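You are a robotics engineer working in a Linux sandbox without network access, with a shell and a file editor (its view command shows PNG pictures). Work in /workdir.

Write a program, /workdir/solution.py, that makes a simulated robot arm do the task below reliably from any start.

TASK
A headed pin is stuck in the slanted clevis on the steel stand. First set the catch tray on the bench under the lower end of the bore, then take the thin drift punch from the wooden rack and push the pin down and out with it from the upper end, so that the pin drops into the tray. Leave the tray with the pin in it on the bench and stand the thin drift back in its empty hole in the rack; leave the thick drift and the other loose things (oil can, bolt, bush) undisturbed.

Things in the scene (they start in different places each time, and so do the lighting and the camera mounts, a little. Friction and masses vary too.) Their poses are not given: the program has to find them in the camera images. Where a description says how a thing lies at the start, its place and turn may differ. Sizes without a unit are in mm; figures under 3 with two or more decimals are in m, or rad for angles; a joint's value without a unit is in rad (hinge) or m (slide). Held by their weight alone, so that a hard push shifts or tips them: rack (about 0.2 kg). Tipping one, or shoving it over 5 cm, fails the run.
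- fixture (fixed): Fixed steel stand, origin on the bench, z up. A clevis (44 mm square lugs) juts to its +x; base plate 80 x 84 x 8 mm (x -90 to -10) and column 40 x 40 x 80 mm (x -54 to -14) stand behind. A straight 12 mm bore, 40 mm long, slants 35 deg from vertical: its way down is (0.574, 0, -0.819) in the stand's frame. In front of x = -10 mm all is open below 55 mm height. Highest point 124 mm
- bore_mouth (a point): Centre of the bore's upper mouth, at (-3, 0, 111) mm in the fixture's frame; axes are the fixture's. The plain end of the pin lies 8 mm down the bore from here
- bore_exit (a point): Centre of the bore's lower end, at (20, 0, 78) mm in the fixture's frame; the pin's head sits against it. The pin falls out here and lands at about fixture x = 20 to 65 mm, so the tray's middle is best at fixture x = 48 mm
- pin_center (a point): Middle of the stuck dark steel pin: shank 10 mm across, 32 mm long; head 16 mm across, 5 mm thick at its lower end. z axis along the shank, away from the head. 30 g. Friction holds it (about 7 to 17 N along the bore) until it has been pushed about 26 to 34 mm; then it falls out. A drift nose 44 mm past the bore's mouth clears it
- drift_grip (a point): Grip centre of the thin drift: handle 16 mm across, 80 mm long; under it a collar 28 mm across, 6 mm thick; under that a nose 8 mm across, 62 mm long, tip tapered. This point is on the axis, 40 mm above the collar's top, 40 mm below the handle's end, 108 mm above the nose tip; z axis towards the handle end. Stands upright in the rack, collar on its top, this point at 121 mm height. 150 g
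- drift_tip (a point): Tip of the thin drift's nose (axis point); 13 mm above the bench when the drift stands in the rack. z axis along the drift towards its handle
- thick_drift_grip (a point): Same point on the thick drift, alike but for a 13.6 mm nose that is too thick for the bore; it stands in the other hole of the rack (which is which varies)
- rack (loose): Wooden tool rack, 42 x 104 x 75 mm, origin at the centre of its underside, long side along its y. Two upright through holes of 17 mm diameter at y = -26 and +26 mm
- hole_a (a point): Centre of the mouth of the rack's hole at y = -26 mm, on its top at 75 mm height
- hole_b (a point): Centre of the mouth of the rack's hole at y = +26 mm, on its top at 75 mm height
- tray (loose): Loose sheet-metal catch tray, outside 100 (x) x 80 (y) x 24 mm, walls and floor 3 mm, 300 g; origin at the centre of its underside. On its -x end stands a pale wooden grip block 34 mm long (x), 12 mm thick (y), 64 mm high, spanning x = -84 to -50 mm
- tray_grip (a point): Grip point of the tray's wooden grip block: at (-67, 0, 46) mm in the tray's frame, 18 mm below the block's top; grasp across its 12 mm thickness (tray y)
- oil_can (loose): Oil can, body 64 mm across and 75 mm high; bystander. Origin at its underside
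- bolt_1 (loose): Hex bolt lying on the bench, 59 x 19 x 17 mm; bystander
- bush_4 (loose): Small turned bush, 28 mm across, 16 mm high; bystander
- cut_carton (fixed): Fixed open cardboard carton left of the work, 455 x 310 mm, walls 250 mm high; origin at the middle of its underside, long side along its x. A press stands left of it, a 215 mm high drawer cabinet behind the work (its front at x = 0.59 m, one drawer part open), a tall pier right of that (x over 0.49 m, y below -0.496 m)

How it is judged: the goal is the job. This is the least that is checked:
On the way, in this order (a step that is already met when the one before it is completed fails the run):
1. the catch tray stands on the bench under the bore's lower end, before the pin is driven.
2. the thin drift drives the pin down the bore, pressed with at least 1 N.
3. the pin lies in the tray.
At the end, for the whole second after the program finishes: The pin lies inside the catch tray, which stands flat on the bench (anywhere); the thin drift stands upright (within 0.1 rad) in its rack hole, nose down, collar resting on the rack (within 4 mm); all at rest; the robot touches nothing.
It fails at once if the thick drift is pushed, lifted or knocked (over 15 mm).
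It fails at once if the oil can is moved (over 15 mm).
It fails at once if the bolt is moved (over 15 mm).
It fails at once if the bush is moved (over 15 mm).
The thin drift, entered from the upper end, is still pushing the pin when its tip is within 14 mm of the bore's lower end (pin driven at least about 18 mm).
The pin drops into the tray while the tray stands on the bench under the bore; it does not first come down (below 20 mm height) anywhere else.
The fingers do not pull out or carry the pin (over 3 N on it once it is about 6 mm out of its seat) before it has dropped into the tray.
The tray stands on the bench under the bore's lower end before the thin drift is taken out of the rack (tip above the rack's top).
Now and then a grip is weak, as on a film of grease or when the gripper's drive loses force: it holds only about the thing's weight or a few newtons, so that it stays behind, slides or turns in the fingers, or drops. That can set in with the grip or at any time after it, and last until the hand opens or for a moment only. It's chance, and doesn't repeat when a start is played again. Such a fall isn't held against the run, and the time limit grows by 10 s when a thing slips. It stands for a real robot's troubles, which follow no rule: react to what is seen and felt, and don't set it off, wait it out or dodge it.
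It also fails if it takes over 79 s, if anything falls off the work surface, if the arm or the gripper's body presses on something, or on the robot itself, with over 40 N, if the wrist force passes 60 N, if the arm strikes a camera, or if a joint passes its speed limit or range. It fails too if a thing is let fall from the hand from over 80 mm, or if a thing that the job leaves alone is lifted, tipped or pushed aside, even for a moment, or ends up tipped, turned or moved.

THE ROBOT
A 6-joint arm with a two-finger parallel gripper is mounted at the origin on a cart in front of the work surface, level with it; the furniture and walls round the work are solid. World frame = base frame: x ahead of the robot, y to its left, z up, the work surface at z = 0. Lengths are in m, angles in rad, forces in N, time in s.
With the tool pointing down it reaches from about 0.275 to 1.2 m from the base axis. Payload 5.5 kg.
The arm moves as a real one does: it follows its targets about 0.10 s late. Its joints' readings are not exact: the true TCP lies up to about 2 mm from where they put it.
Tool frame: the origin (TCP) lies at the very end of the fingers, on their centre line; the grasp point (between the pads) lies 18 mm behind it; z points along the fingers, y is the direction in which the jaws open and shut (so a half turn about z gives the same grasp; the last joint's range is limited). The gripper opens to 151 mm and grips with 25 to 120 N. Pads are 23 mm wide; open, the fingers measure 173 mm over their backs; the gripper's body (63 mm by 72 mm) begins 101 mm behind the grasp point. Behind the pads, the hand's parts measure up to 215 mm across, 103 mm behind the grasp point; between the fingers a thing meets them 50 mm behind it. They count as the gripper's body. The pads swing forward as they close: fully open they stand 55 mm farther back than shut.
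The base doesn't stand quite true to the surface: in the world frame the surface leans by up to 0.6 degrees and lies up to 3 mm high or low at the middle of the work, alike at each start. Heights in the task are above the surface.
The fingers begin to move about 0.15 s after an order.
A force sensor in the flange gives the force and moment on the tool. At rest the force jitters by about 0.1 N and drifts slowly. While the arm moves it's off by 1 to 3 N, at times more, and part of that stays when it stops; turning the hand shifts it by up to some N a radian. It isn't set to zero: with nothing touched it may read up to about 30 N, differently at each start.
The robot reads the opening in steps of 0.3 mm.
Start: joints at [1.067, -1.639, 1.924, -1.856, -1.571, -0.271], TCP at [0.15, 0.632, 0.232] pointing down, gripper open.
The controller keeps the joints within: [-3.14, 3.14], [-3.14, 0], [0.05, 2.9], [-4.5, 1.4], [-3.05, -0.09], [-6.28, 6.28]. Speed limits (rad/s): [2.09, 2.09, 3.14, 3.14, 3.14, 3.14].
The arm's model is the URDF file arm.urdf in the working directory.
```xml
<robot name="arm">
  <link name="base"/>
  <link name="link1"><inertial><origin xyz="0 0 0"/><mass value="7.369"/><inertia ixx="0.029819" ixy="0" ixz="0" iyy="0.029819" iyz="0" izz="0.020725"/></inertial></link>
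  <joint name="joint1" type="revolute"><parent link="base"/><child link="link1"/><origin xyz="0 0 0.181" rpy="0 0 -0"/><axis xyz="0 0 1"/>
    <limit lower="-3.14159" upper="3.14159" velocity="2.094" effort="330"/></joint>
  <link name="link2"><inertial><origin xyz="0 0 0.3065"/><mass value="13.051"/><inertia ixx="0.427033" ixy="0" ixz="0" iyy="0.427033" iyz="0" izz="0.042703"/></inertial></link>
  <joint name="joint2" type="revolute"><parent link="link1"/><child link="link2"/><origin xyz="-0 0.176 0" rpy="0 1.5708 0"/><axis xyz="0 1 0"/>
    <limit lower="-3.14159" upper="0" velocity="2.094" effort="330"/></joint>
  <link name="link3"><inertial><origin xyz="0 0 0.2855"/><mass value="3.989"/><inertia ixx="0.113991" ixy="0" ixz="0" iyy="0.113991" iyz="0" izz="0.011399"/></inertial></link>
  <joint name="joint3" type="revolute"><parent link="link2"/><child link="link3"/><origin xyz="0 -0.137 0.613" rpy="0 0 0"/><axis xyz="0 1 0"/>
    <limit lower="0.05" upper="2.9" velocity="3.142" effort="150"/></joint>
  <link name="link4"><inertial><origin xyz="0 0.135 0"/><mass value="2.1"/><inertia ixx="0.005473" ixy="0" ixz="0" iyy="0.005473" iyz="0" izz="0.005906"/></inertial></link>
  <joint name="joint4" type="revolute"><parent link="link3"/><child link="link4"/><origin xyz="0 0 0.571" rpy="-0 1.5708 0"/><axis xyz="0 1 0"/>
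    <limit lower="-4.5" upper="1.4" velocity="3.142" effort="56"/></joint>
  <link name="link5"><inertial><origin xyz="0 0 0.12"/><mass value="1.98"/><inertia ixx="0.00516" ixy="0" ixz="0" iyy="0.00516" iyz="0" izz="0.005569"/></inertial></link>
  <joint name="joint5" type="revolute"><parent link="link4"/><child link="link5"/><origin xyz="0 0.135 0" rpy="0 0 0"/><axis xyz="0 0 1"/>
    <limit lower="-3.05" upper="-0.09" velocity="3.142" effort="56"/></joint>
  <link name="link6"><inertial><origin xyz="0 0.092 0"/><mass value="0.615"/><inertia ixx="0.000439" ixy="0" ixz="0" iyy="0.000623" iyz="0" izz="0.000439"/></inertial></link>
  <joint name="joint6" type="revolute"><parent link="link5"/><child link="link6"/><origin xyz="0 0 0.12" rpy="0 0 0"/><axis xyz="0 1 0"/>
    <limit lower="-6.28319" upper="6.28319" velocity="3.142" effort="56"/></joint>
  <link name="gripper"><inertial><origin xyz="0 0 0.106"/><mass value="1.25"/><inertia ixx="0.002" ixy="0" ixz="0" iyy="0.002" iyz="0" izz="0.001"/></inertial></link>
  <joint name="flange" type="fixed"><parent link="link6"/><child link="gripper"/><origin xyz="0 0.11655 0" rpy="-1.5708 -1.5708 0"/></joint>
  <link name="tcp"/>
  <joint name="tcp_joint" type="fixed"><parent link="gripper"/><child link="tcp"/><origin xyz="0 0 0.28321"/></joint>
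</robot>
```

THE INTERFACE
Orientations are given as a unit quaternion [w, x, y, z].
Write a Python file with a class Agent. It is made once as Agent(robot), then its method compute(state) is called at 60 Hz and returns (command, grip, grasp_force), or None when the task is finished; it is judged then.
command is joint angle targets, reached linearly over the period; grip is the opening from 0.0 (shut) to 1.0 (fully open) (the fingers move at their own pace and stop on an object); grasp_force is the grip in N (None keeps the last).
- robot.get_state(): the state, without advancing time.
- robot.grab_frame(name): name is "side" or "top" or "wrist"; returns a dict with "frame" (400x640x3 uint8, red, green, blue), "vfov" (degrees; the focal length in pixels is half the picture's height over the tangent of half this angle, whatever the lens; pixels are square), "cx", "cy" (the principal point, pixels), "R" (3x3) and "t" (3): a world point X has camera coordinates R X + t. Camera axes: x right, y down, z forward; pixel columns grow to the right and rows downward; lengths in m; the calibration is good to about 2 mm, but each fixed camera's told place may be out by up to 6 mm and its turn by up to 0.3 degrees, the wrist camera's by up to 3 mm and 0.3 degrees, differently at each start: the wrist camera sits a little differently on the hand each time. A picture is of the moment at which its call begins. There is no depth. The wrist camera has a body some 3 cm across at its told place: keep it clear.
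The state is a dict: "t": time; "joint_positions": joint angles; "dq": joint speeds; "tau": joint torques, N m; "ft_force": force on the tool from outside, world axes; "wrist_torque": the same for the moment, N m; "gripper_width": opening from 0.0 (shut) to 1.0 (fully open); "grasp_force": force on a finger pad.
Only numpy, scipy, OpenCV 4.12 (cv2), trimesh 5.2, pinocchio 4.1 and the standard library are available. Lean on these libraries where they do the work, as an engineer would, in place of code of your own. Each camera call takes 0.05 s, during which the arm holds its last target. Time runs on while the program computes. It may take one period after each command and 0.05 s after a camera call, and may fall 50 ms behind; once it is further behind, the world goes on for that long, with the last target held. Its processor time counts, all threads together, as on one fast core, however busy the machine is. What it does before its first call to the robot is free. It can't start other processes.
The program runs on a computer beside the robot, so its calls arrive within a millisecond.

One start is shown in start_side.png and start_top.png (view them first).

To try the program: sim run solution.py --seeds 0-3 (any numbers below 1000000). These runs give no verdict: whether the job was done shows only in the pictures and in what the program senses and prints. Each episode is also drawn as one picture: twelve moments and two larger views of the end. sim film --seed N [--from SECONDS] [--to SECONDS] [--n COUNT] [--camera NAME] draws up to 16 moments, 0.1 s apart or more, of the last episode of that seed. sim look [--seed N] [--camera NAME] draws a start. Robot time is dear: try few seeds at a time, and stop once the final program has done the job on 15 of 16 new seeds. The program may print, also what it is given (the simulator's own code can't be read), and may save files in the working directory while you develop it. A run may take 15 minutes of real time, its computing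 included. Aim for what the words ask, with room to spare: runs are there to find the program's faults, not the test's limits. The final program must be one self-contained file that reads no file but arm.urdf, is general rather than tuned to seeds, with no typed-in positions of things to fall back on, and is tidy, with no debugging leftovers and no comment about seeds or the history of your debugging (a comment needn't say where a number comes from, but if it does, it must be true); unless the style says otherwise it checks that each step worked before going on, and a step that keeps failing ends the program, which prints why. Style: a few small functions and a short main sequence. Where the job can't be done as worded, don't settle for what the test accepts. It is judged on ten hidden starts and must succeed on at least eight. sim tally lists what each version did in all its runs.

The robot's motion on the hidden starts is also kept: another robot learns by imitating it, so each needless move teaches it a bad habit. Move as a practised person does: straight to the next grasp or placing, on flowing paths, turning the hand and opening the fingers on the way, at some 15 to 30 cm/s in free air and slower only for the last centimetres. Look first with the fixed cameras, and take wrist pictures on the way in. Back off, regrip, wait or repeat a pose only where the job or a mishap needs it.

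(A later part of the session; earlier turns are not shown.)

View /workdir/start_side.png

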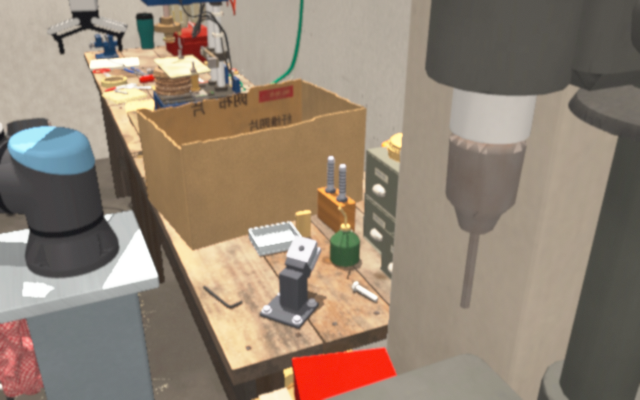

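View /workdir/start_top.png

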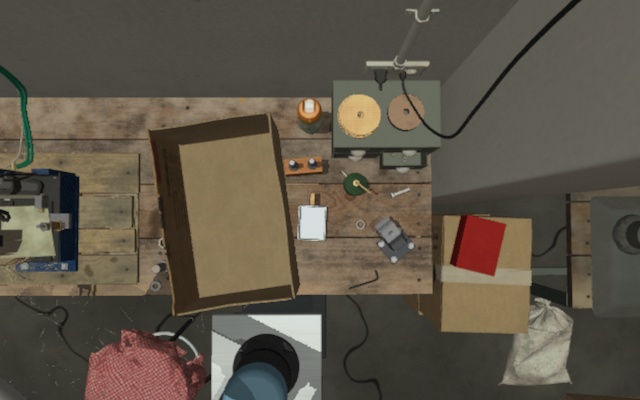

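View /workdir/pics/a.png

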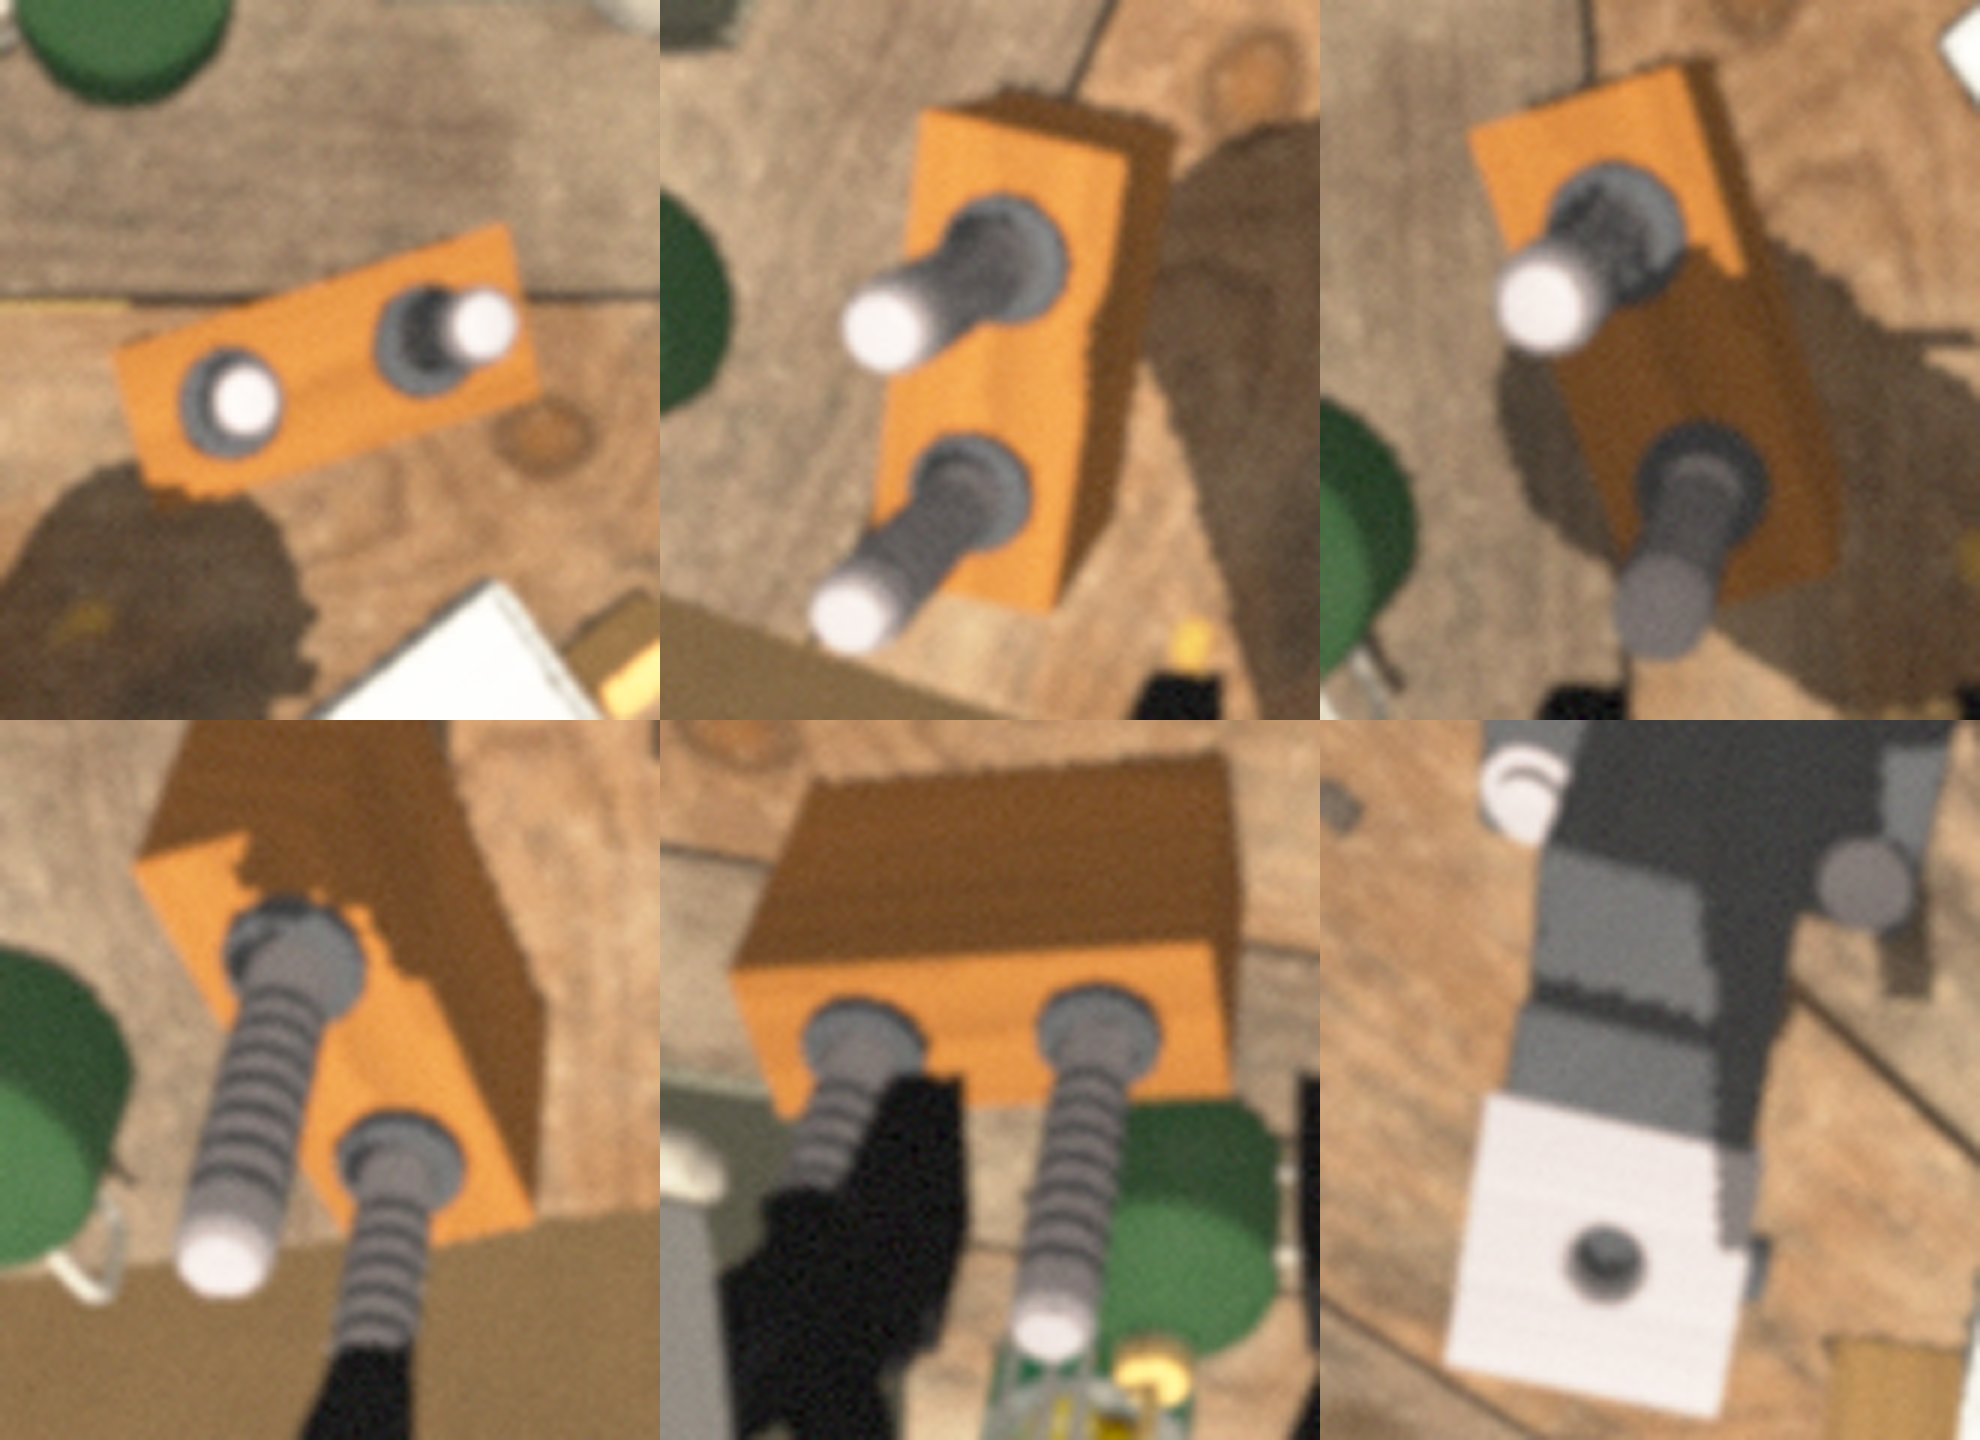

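```bash
cd /workdir; cat > dev/v2.py <<'E'
import pickle,cv2,numpy as np
from scipy.optimize import least_squares
from scipy.spatial.transform import Rotation as Rot
np.set_printoptions(precision=4,suppress=True,linewidth=150)
def proj(c,X,k=0,d=np.zeros(6)):
    P=X@c['R'].T+c['t'];P=Rot.from_rotvec(d[3:]).apply(P.reshape(-1,3)).reshape(P.shape)+d[:3]
    f=200/np.tan(np.radians(c['vfov'])/2);u=P[...,:2]/P[...,2:];u=u*(1+k*(u**2).sum(-1,keepdims=True))
    return u*f+[c['cx'],c['cy']]
def ortho(c,z,res=.001):
    x,y=np.meshgrid(np.arange(.7,.15,-res),np.arange(.05,-.5,-res),indexing='ij')
    uv=proj(c,np.stack([x,y,x*0+z],-1)).astype('f4');return cv2.remap(c['frame'],uv,None,cv2.INTER_CUBIC)
L=pickle.load(open('data/look_1128.pkl','rb'))
I=[ortho(L[0][0]['top'],0)]+[ortho(l[0]['wrist'],0) for l in L[1:]]+[ortho(L[0][0]['side'],0)]
for i in I:
    for k in range(0,550,50): i[k,::3]=i[::3,k]=(0,255,255)
cv2.imwrite('pics/a.png',np.vstack([np.hstack(I[4*i:4*i+4]) for i in range(2)])[...,::-1])
T=[]
for i in range(16):
    o=ortho(pickle.load(open(f'data/s{i}.pkl','rb'))['top'],0,.00125).astype('f4')
    r=np.log((o[...,0]+5)/(o[...,2]+5));T.append(cv2.applyColorMap(np.clip(r*170+40,0,255).astype('u1'),cv2.COLORMAP_TURBO))
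cv2.imwrite('pics/b.png',np.vstack([np.hstack(T[4*i:4*i+4]) for i in range(4)]))
E
python3 dev/v2.py
```

View /workdir/pics/a.png

View /workdir/pics/b.png

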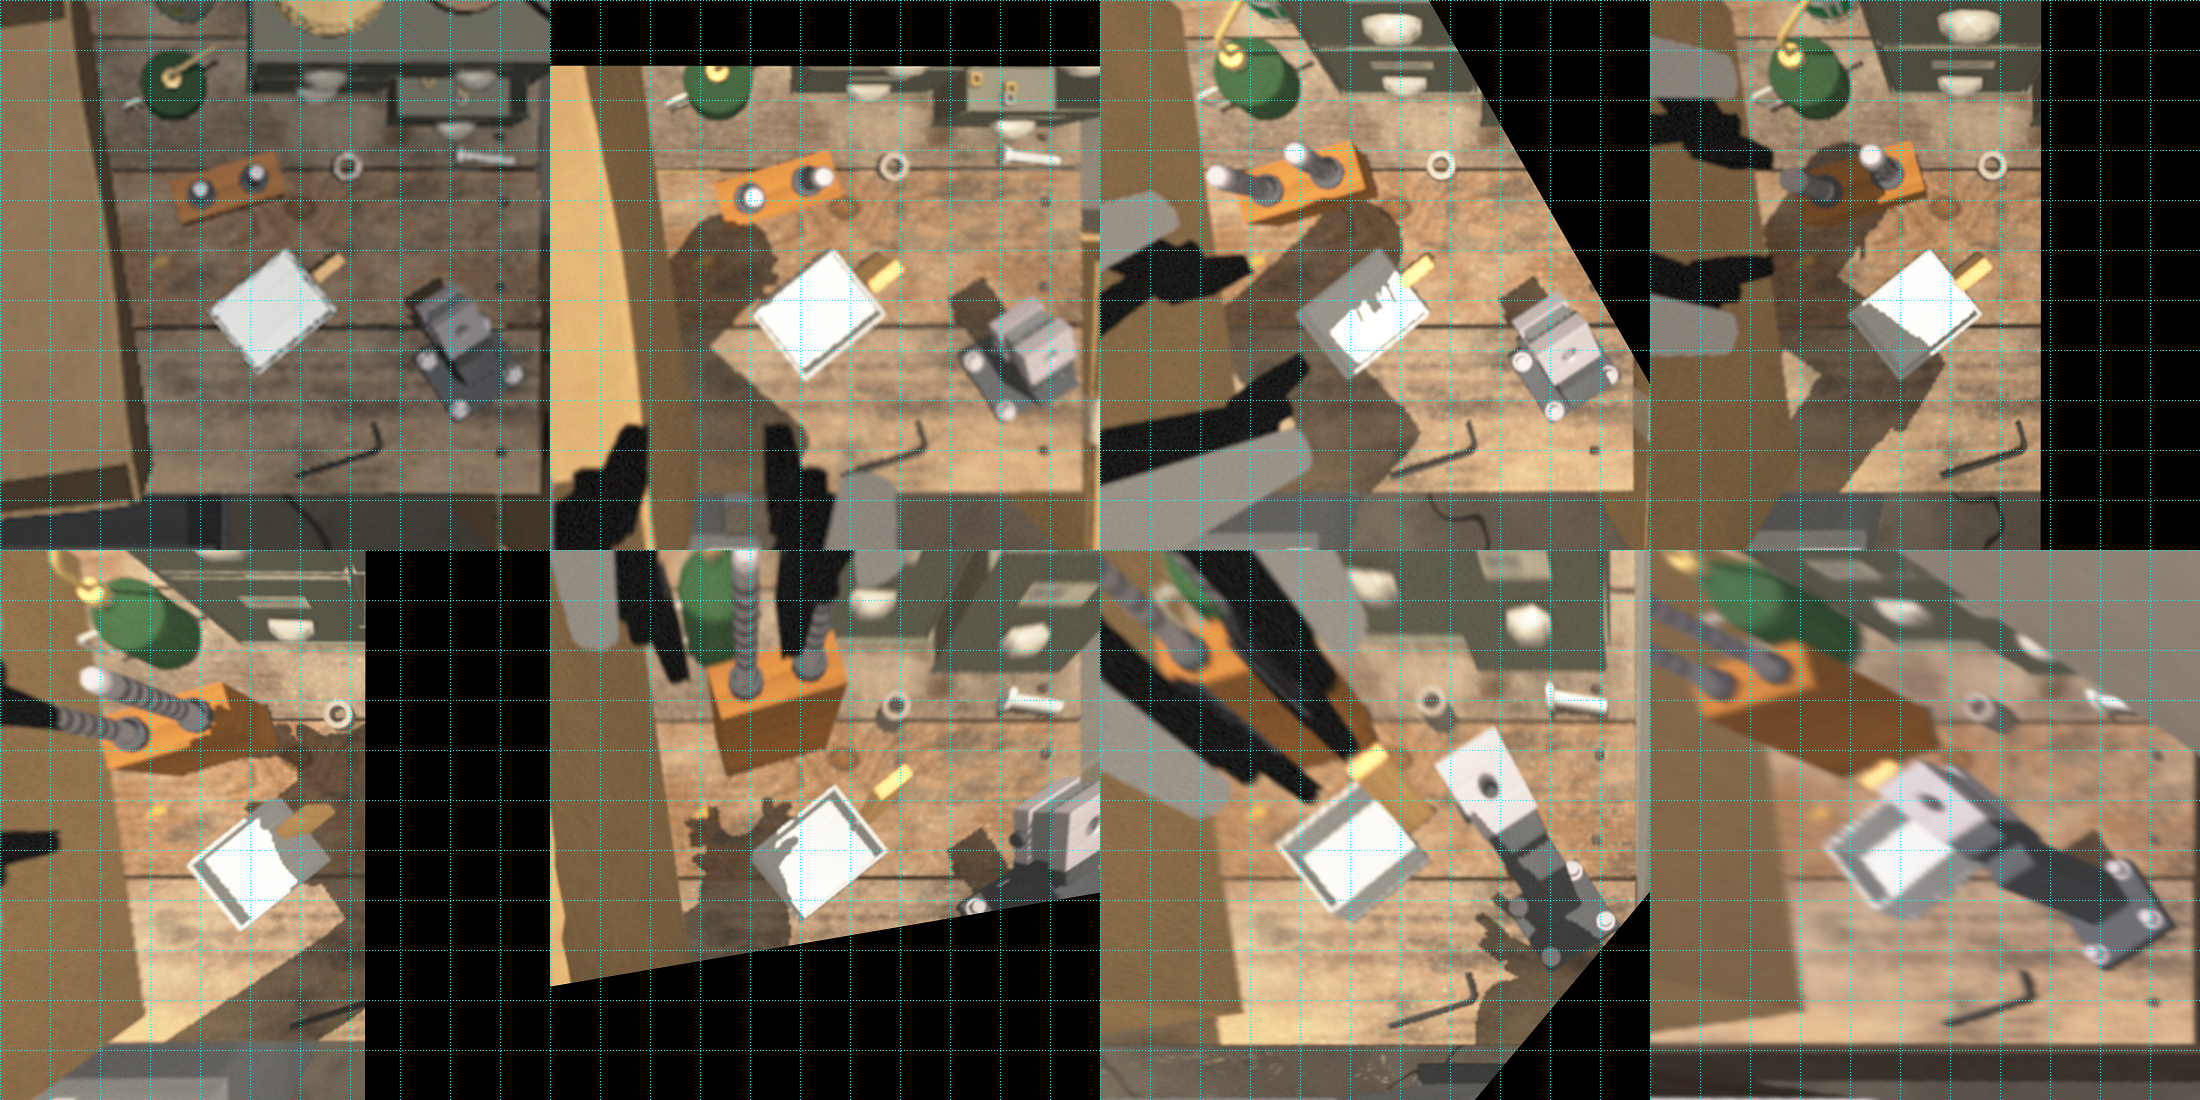

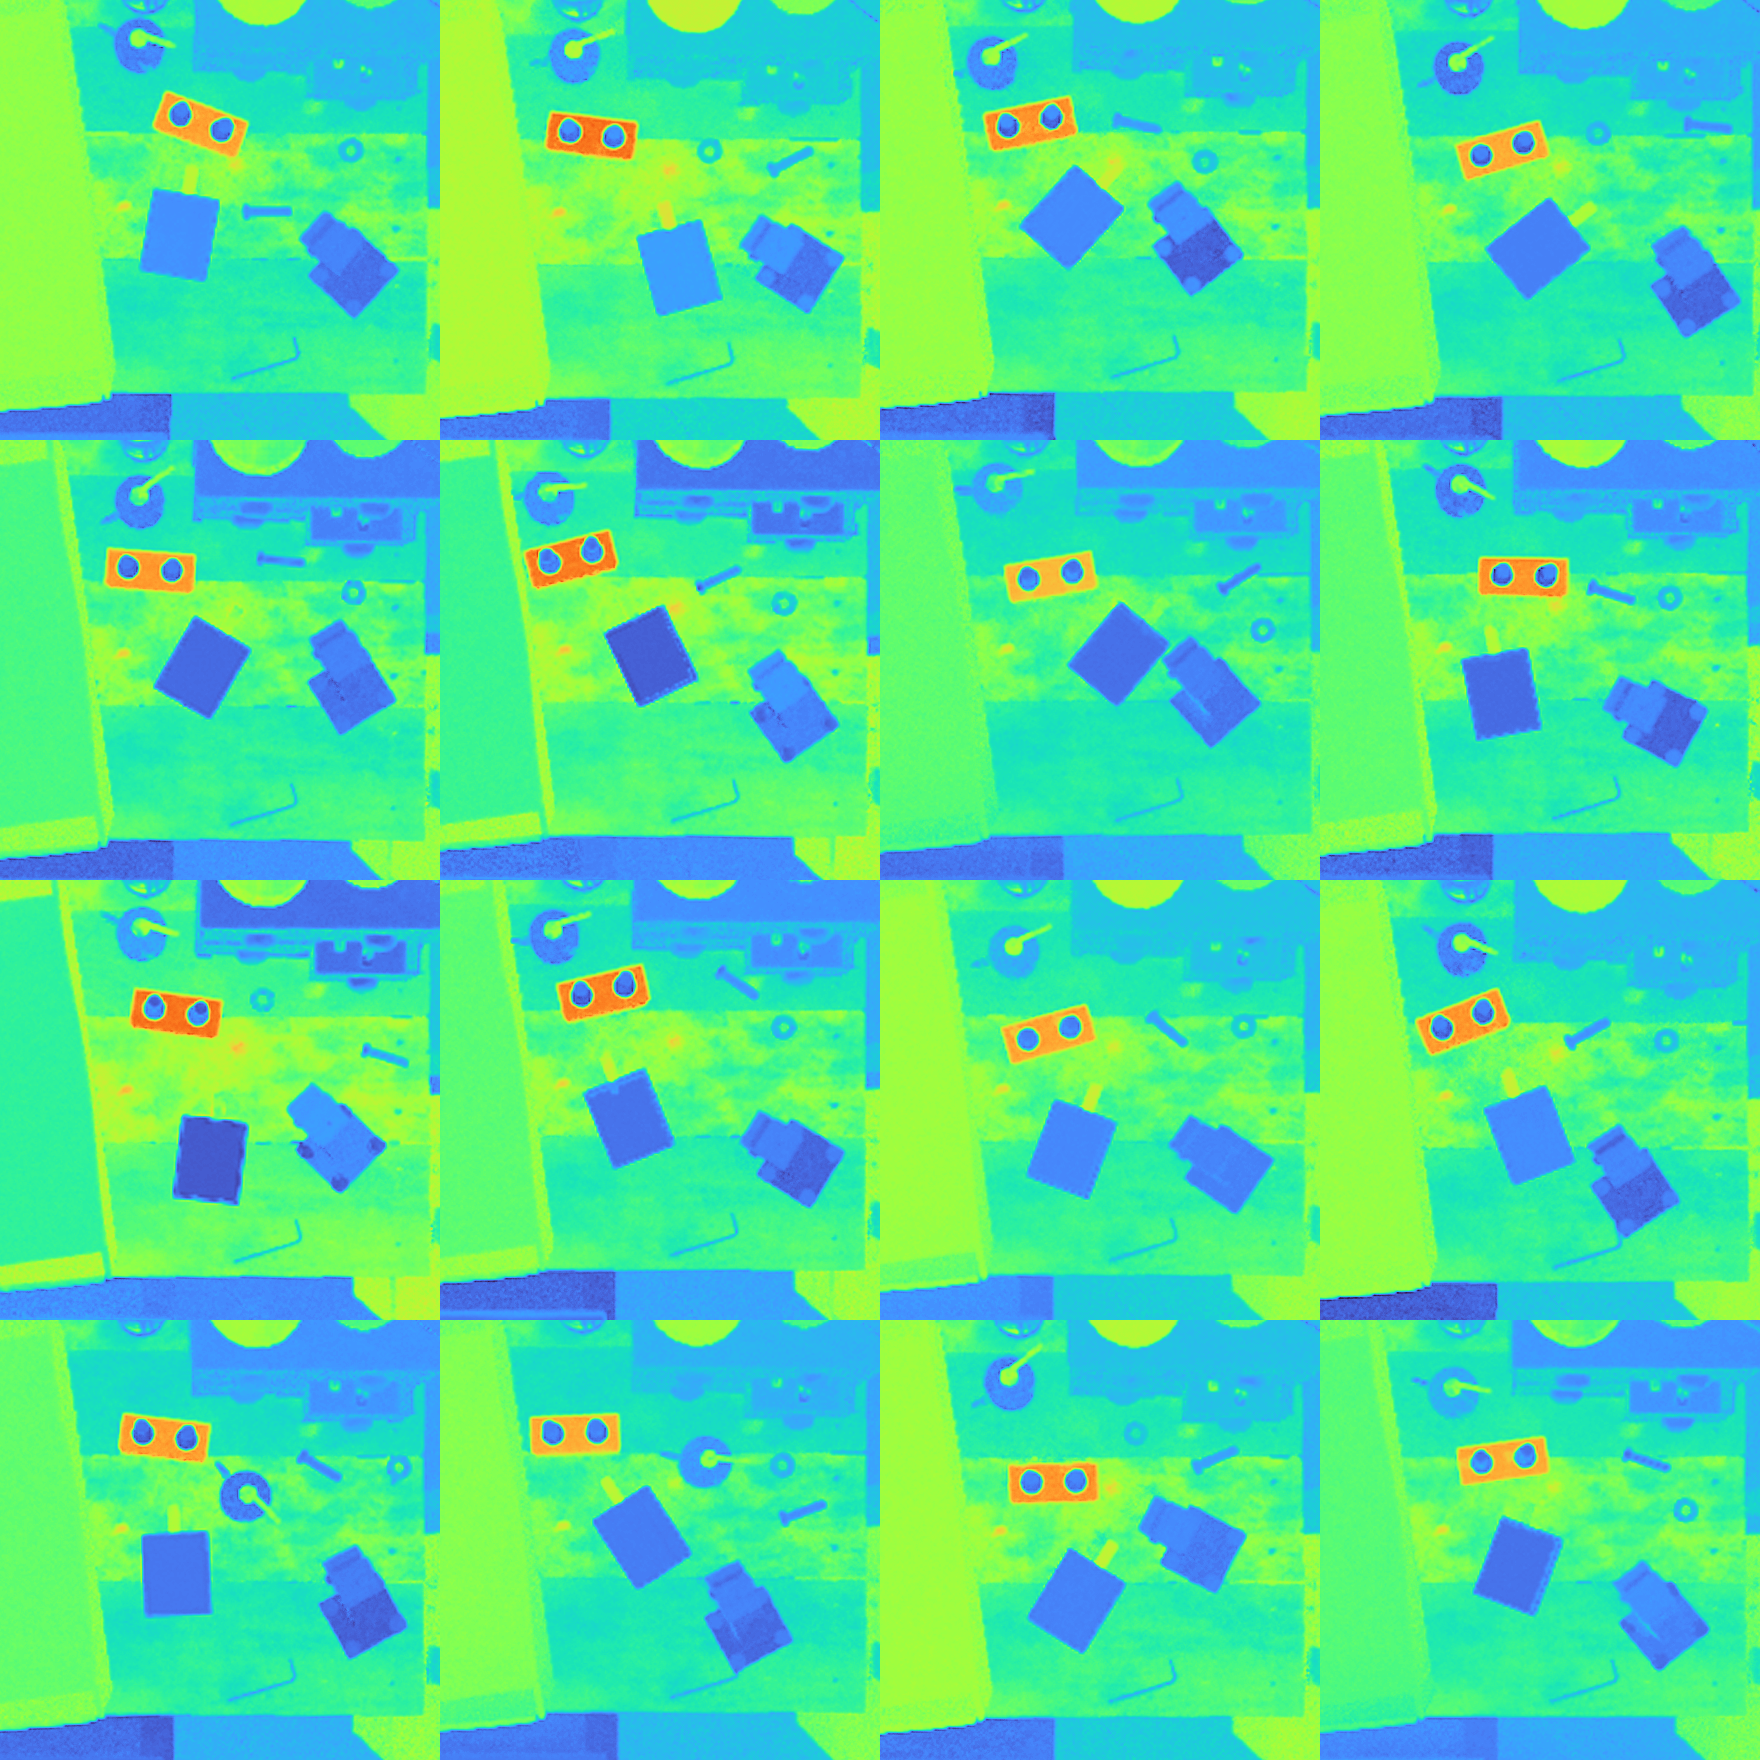

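```bash
cd /workdir; cat > dev/cal.py <<'E'
import pickle,cv2,numpy as np,sys
from scipy.optimize import least_squares
from scipy.spatial.transform import Rotation as Rot
np.set_printoptions(precision=4,suppress=True,linewidth=150)
def proj(c,X,k=0,d=np.zeros(6)):
    P=X@c['R'].T+c['t'];P=Rot.from_rotvec(d[3:]).apply(P.reshape(-1,3)).reshape(P.shape)+d[:3]
    f=200/np.tan(np.radians(c['vfov'])/2);u=P[...,:2]/P[...,2:];u=u*(1+k*(u**2).sum(-1,keepdims=True))
    return u*f+[c['cx'],c['cy']]
def ortho(c,z,res=.001):
    x,y=np.meshgrid(np.arange(.7,.15,-res),np.arange(.05,-.5,-res),indexing='ij')
    uv=proj(c,np.stack([x,y,x*0+z],-1)).astype('f4');return cv2.remap(c['frame'],uv,None,cv2.INTER_CUBIC)
L=pickle.load(open(sys.argv[1],'rb'))
C=[l[0]['wrist'] for l in L[1:]]
O=[ortho(c,0) for c in C]
G=[np.log(o.astype('f4').sum(2)+20) for o in O];G=[g-cv2.GaussianBlur(g,None,6) for g in G]
obs=[]
for i in range(len(C)):
 for j in range(i+1,len(C)):
  for r in range(110,480,16):
   for c in range(130,520,16):
    a=G[i][r-14:r+15,c-14:c+15];b=G[j][r-22:r+23,c-22:c+23]
    if O[i][r-14:r+15,c-14:c+15].max(2).min()<25 or O[j][r-22:r+23,c-22:c+23].max(2).min()<25: continue
    p=O[i][r-14:r+15,c-14:c+15].astype('f4');q=np.log((p[...,0]+5)/(p[...,2]+5))
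    if np.percentile(q,10)<.2 or q.max()>.9:continue
    m=cv2.matchTemplate(b,a,cv2.TM_CCOEFF_NORMED);_,v,_,(x,y)=cv2.minMaxLoc(m)
    if v<.8 or not(0<x<16 and 0<y<16):continue
    hx=2*v-m[y,x-1]-m[y,x+1];hy=2*v-m[y-1,x]-m[y+1,x]
    if min(hx,hy)<.03:continue
    dx=x-8+(m[y,x+1]-m[y,x-1])/2/hx;dy=y-8+(m[y+1,x]-m[y-1,x])/2/hy
    obs.append((i,j,proj(C[i],np.array([.7-r*.001,.05-c*.001,0])),proj(C[j],np.array([.7-(r+dy)*.001,.05-(c+dx)*.001,0]))))
print(len(obs))
I=np.array([o[0] for o in obs]);J=np.array([o[1] for o in obs]);A=np.array([o[2] for o in obs]);B=np.array([o[3] for o in obs])
Rs=np.array([c['R'] for c in C]);ts=np.array([c['t'] for c in C])
def back(I,uv,p):
    c=C[0];f=200/np.tan(np.radians(c['vfov'])/2);d=(uv-[c['cx'],c['cy']])/f;u=d
    for _ in range(8):u=d/(1+p[9]*(u**2).sum(1,keepdims=True))
    Rd=Rot.from_rotvec(p[3:6]).as_matrix();R=Rd@Rs[I];t=ts[I]@Rd.T+p[:3]
    o=-np.einsum('nji,nj->ni',R,t);v=np.einsum('nji,nj->ni',R,np.c_[u,np.ones(len(u))])
    n=np.array([-p[7],-p[8],1]);s=(p[6]-(o-[.42,-.22,0])@n)/(v@n);return (o+s[:,None]*v)[:,:2]
for usek in(0,1):
    def res(p): return np.r_[((back(I,A,p)-back(J,B,p))/.0005).ravel(),p[:3]/.002,p[3:6]/.003,p[9]*(1e4 if not usek else .1)]
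    r=least_squares(res,np.zeros(10),loss='soft_l1',x_scale=.001);print(r.x,r.cost,np.median(abs(r.fun))*.5)
E
python3 dev/cal.py data/look_1128.pkl
python3 -c "
import pickle,cv2,numpy as np
L=pickle.load(open('data/look_1128.pkl','rb'))
W=[pickle.load(open(f'data/s{i}.pkl','rb'))['wrist']['frame'] for i in range(16)]
I=[cv2.resize(w[215:400],None,fx=1.5,fy=1.5,interpolation=cv2.INTER_CUBIC) for w in W[:8]]
cv2.imwrite('pics/a.png',np.vstack([np.hstack(I[2*i:2*i+2]) for i in range(4)])[...,::-1])
I=[cv2.resize(L[k][0]['side']['frame'][0:220,200:400],None,fx=3,fy=3,interpolation=cv2.INTER_CUBIC) for k in(1,3,5)]
cv2.imwrite('pics/b.png',np.hstack(I)[...,::-1])
"
```

View /workdir/pics/a.png

View /workdir/pics/b.png

```text
608
[ 0.0019 -0.0008 -0.0011 -0.003  -0.0028 -0.0026 -0.0035 -0.0018  0.0055 -0.    ] 536.7275230034437 0.2094036688096157
[ 0.0017 -0.0006 -0.0014 -0.0025 -0.0025 -0.0026 -0.0034 -0.0018  0.0056 -0.0027] 531.9731999603329 0.20496480687429153
```

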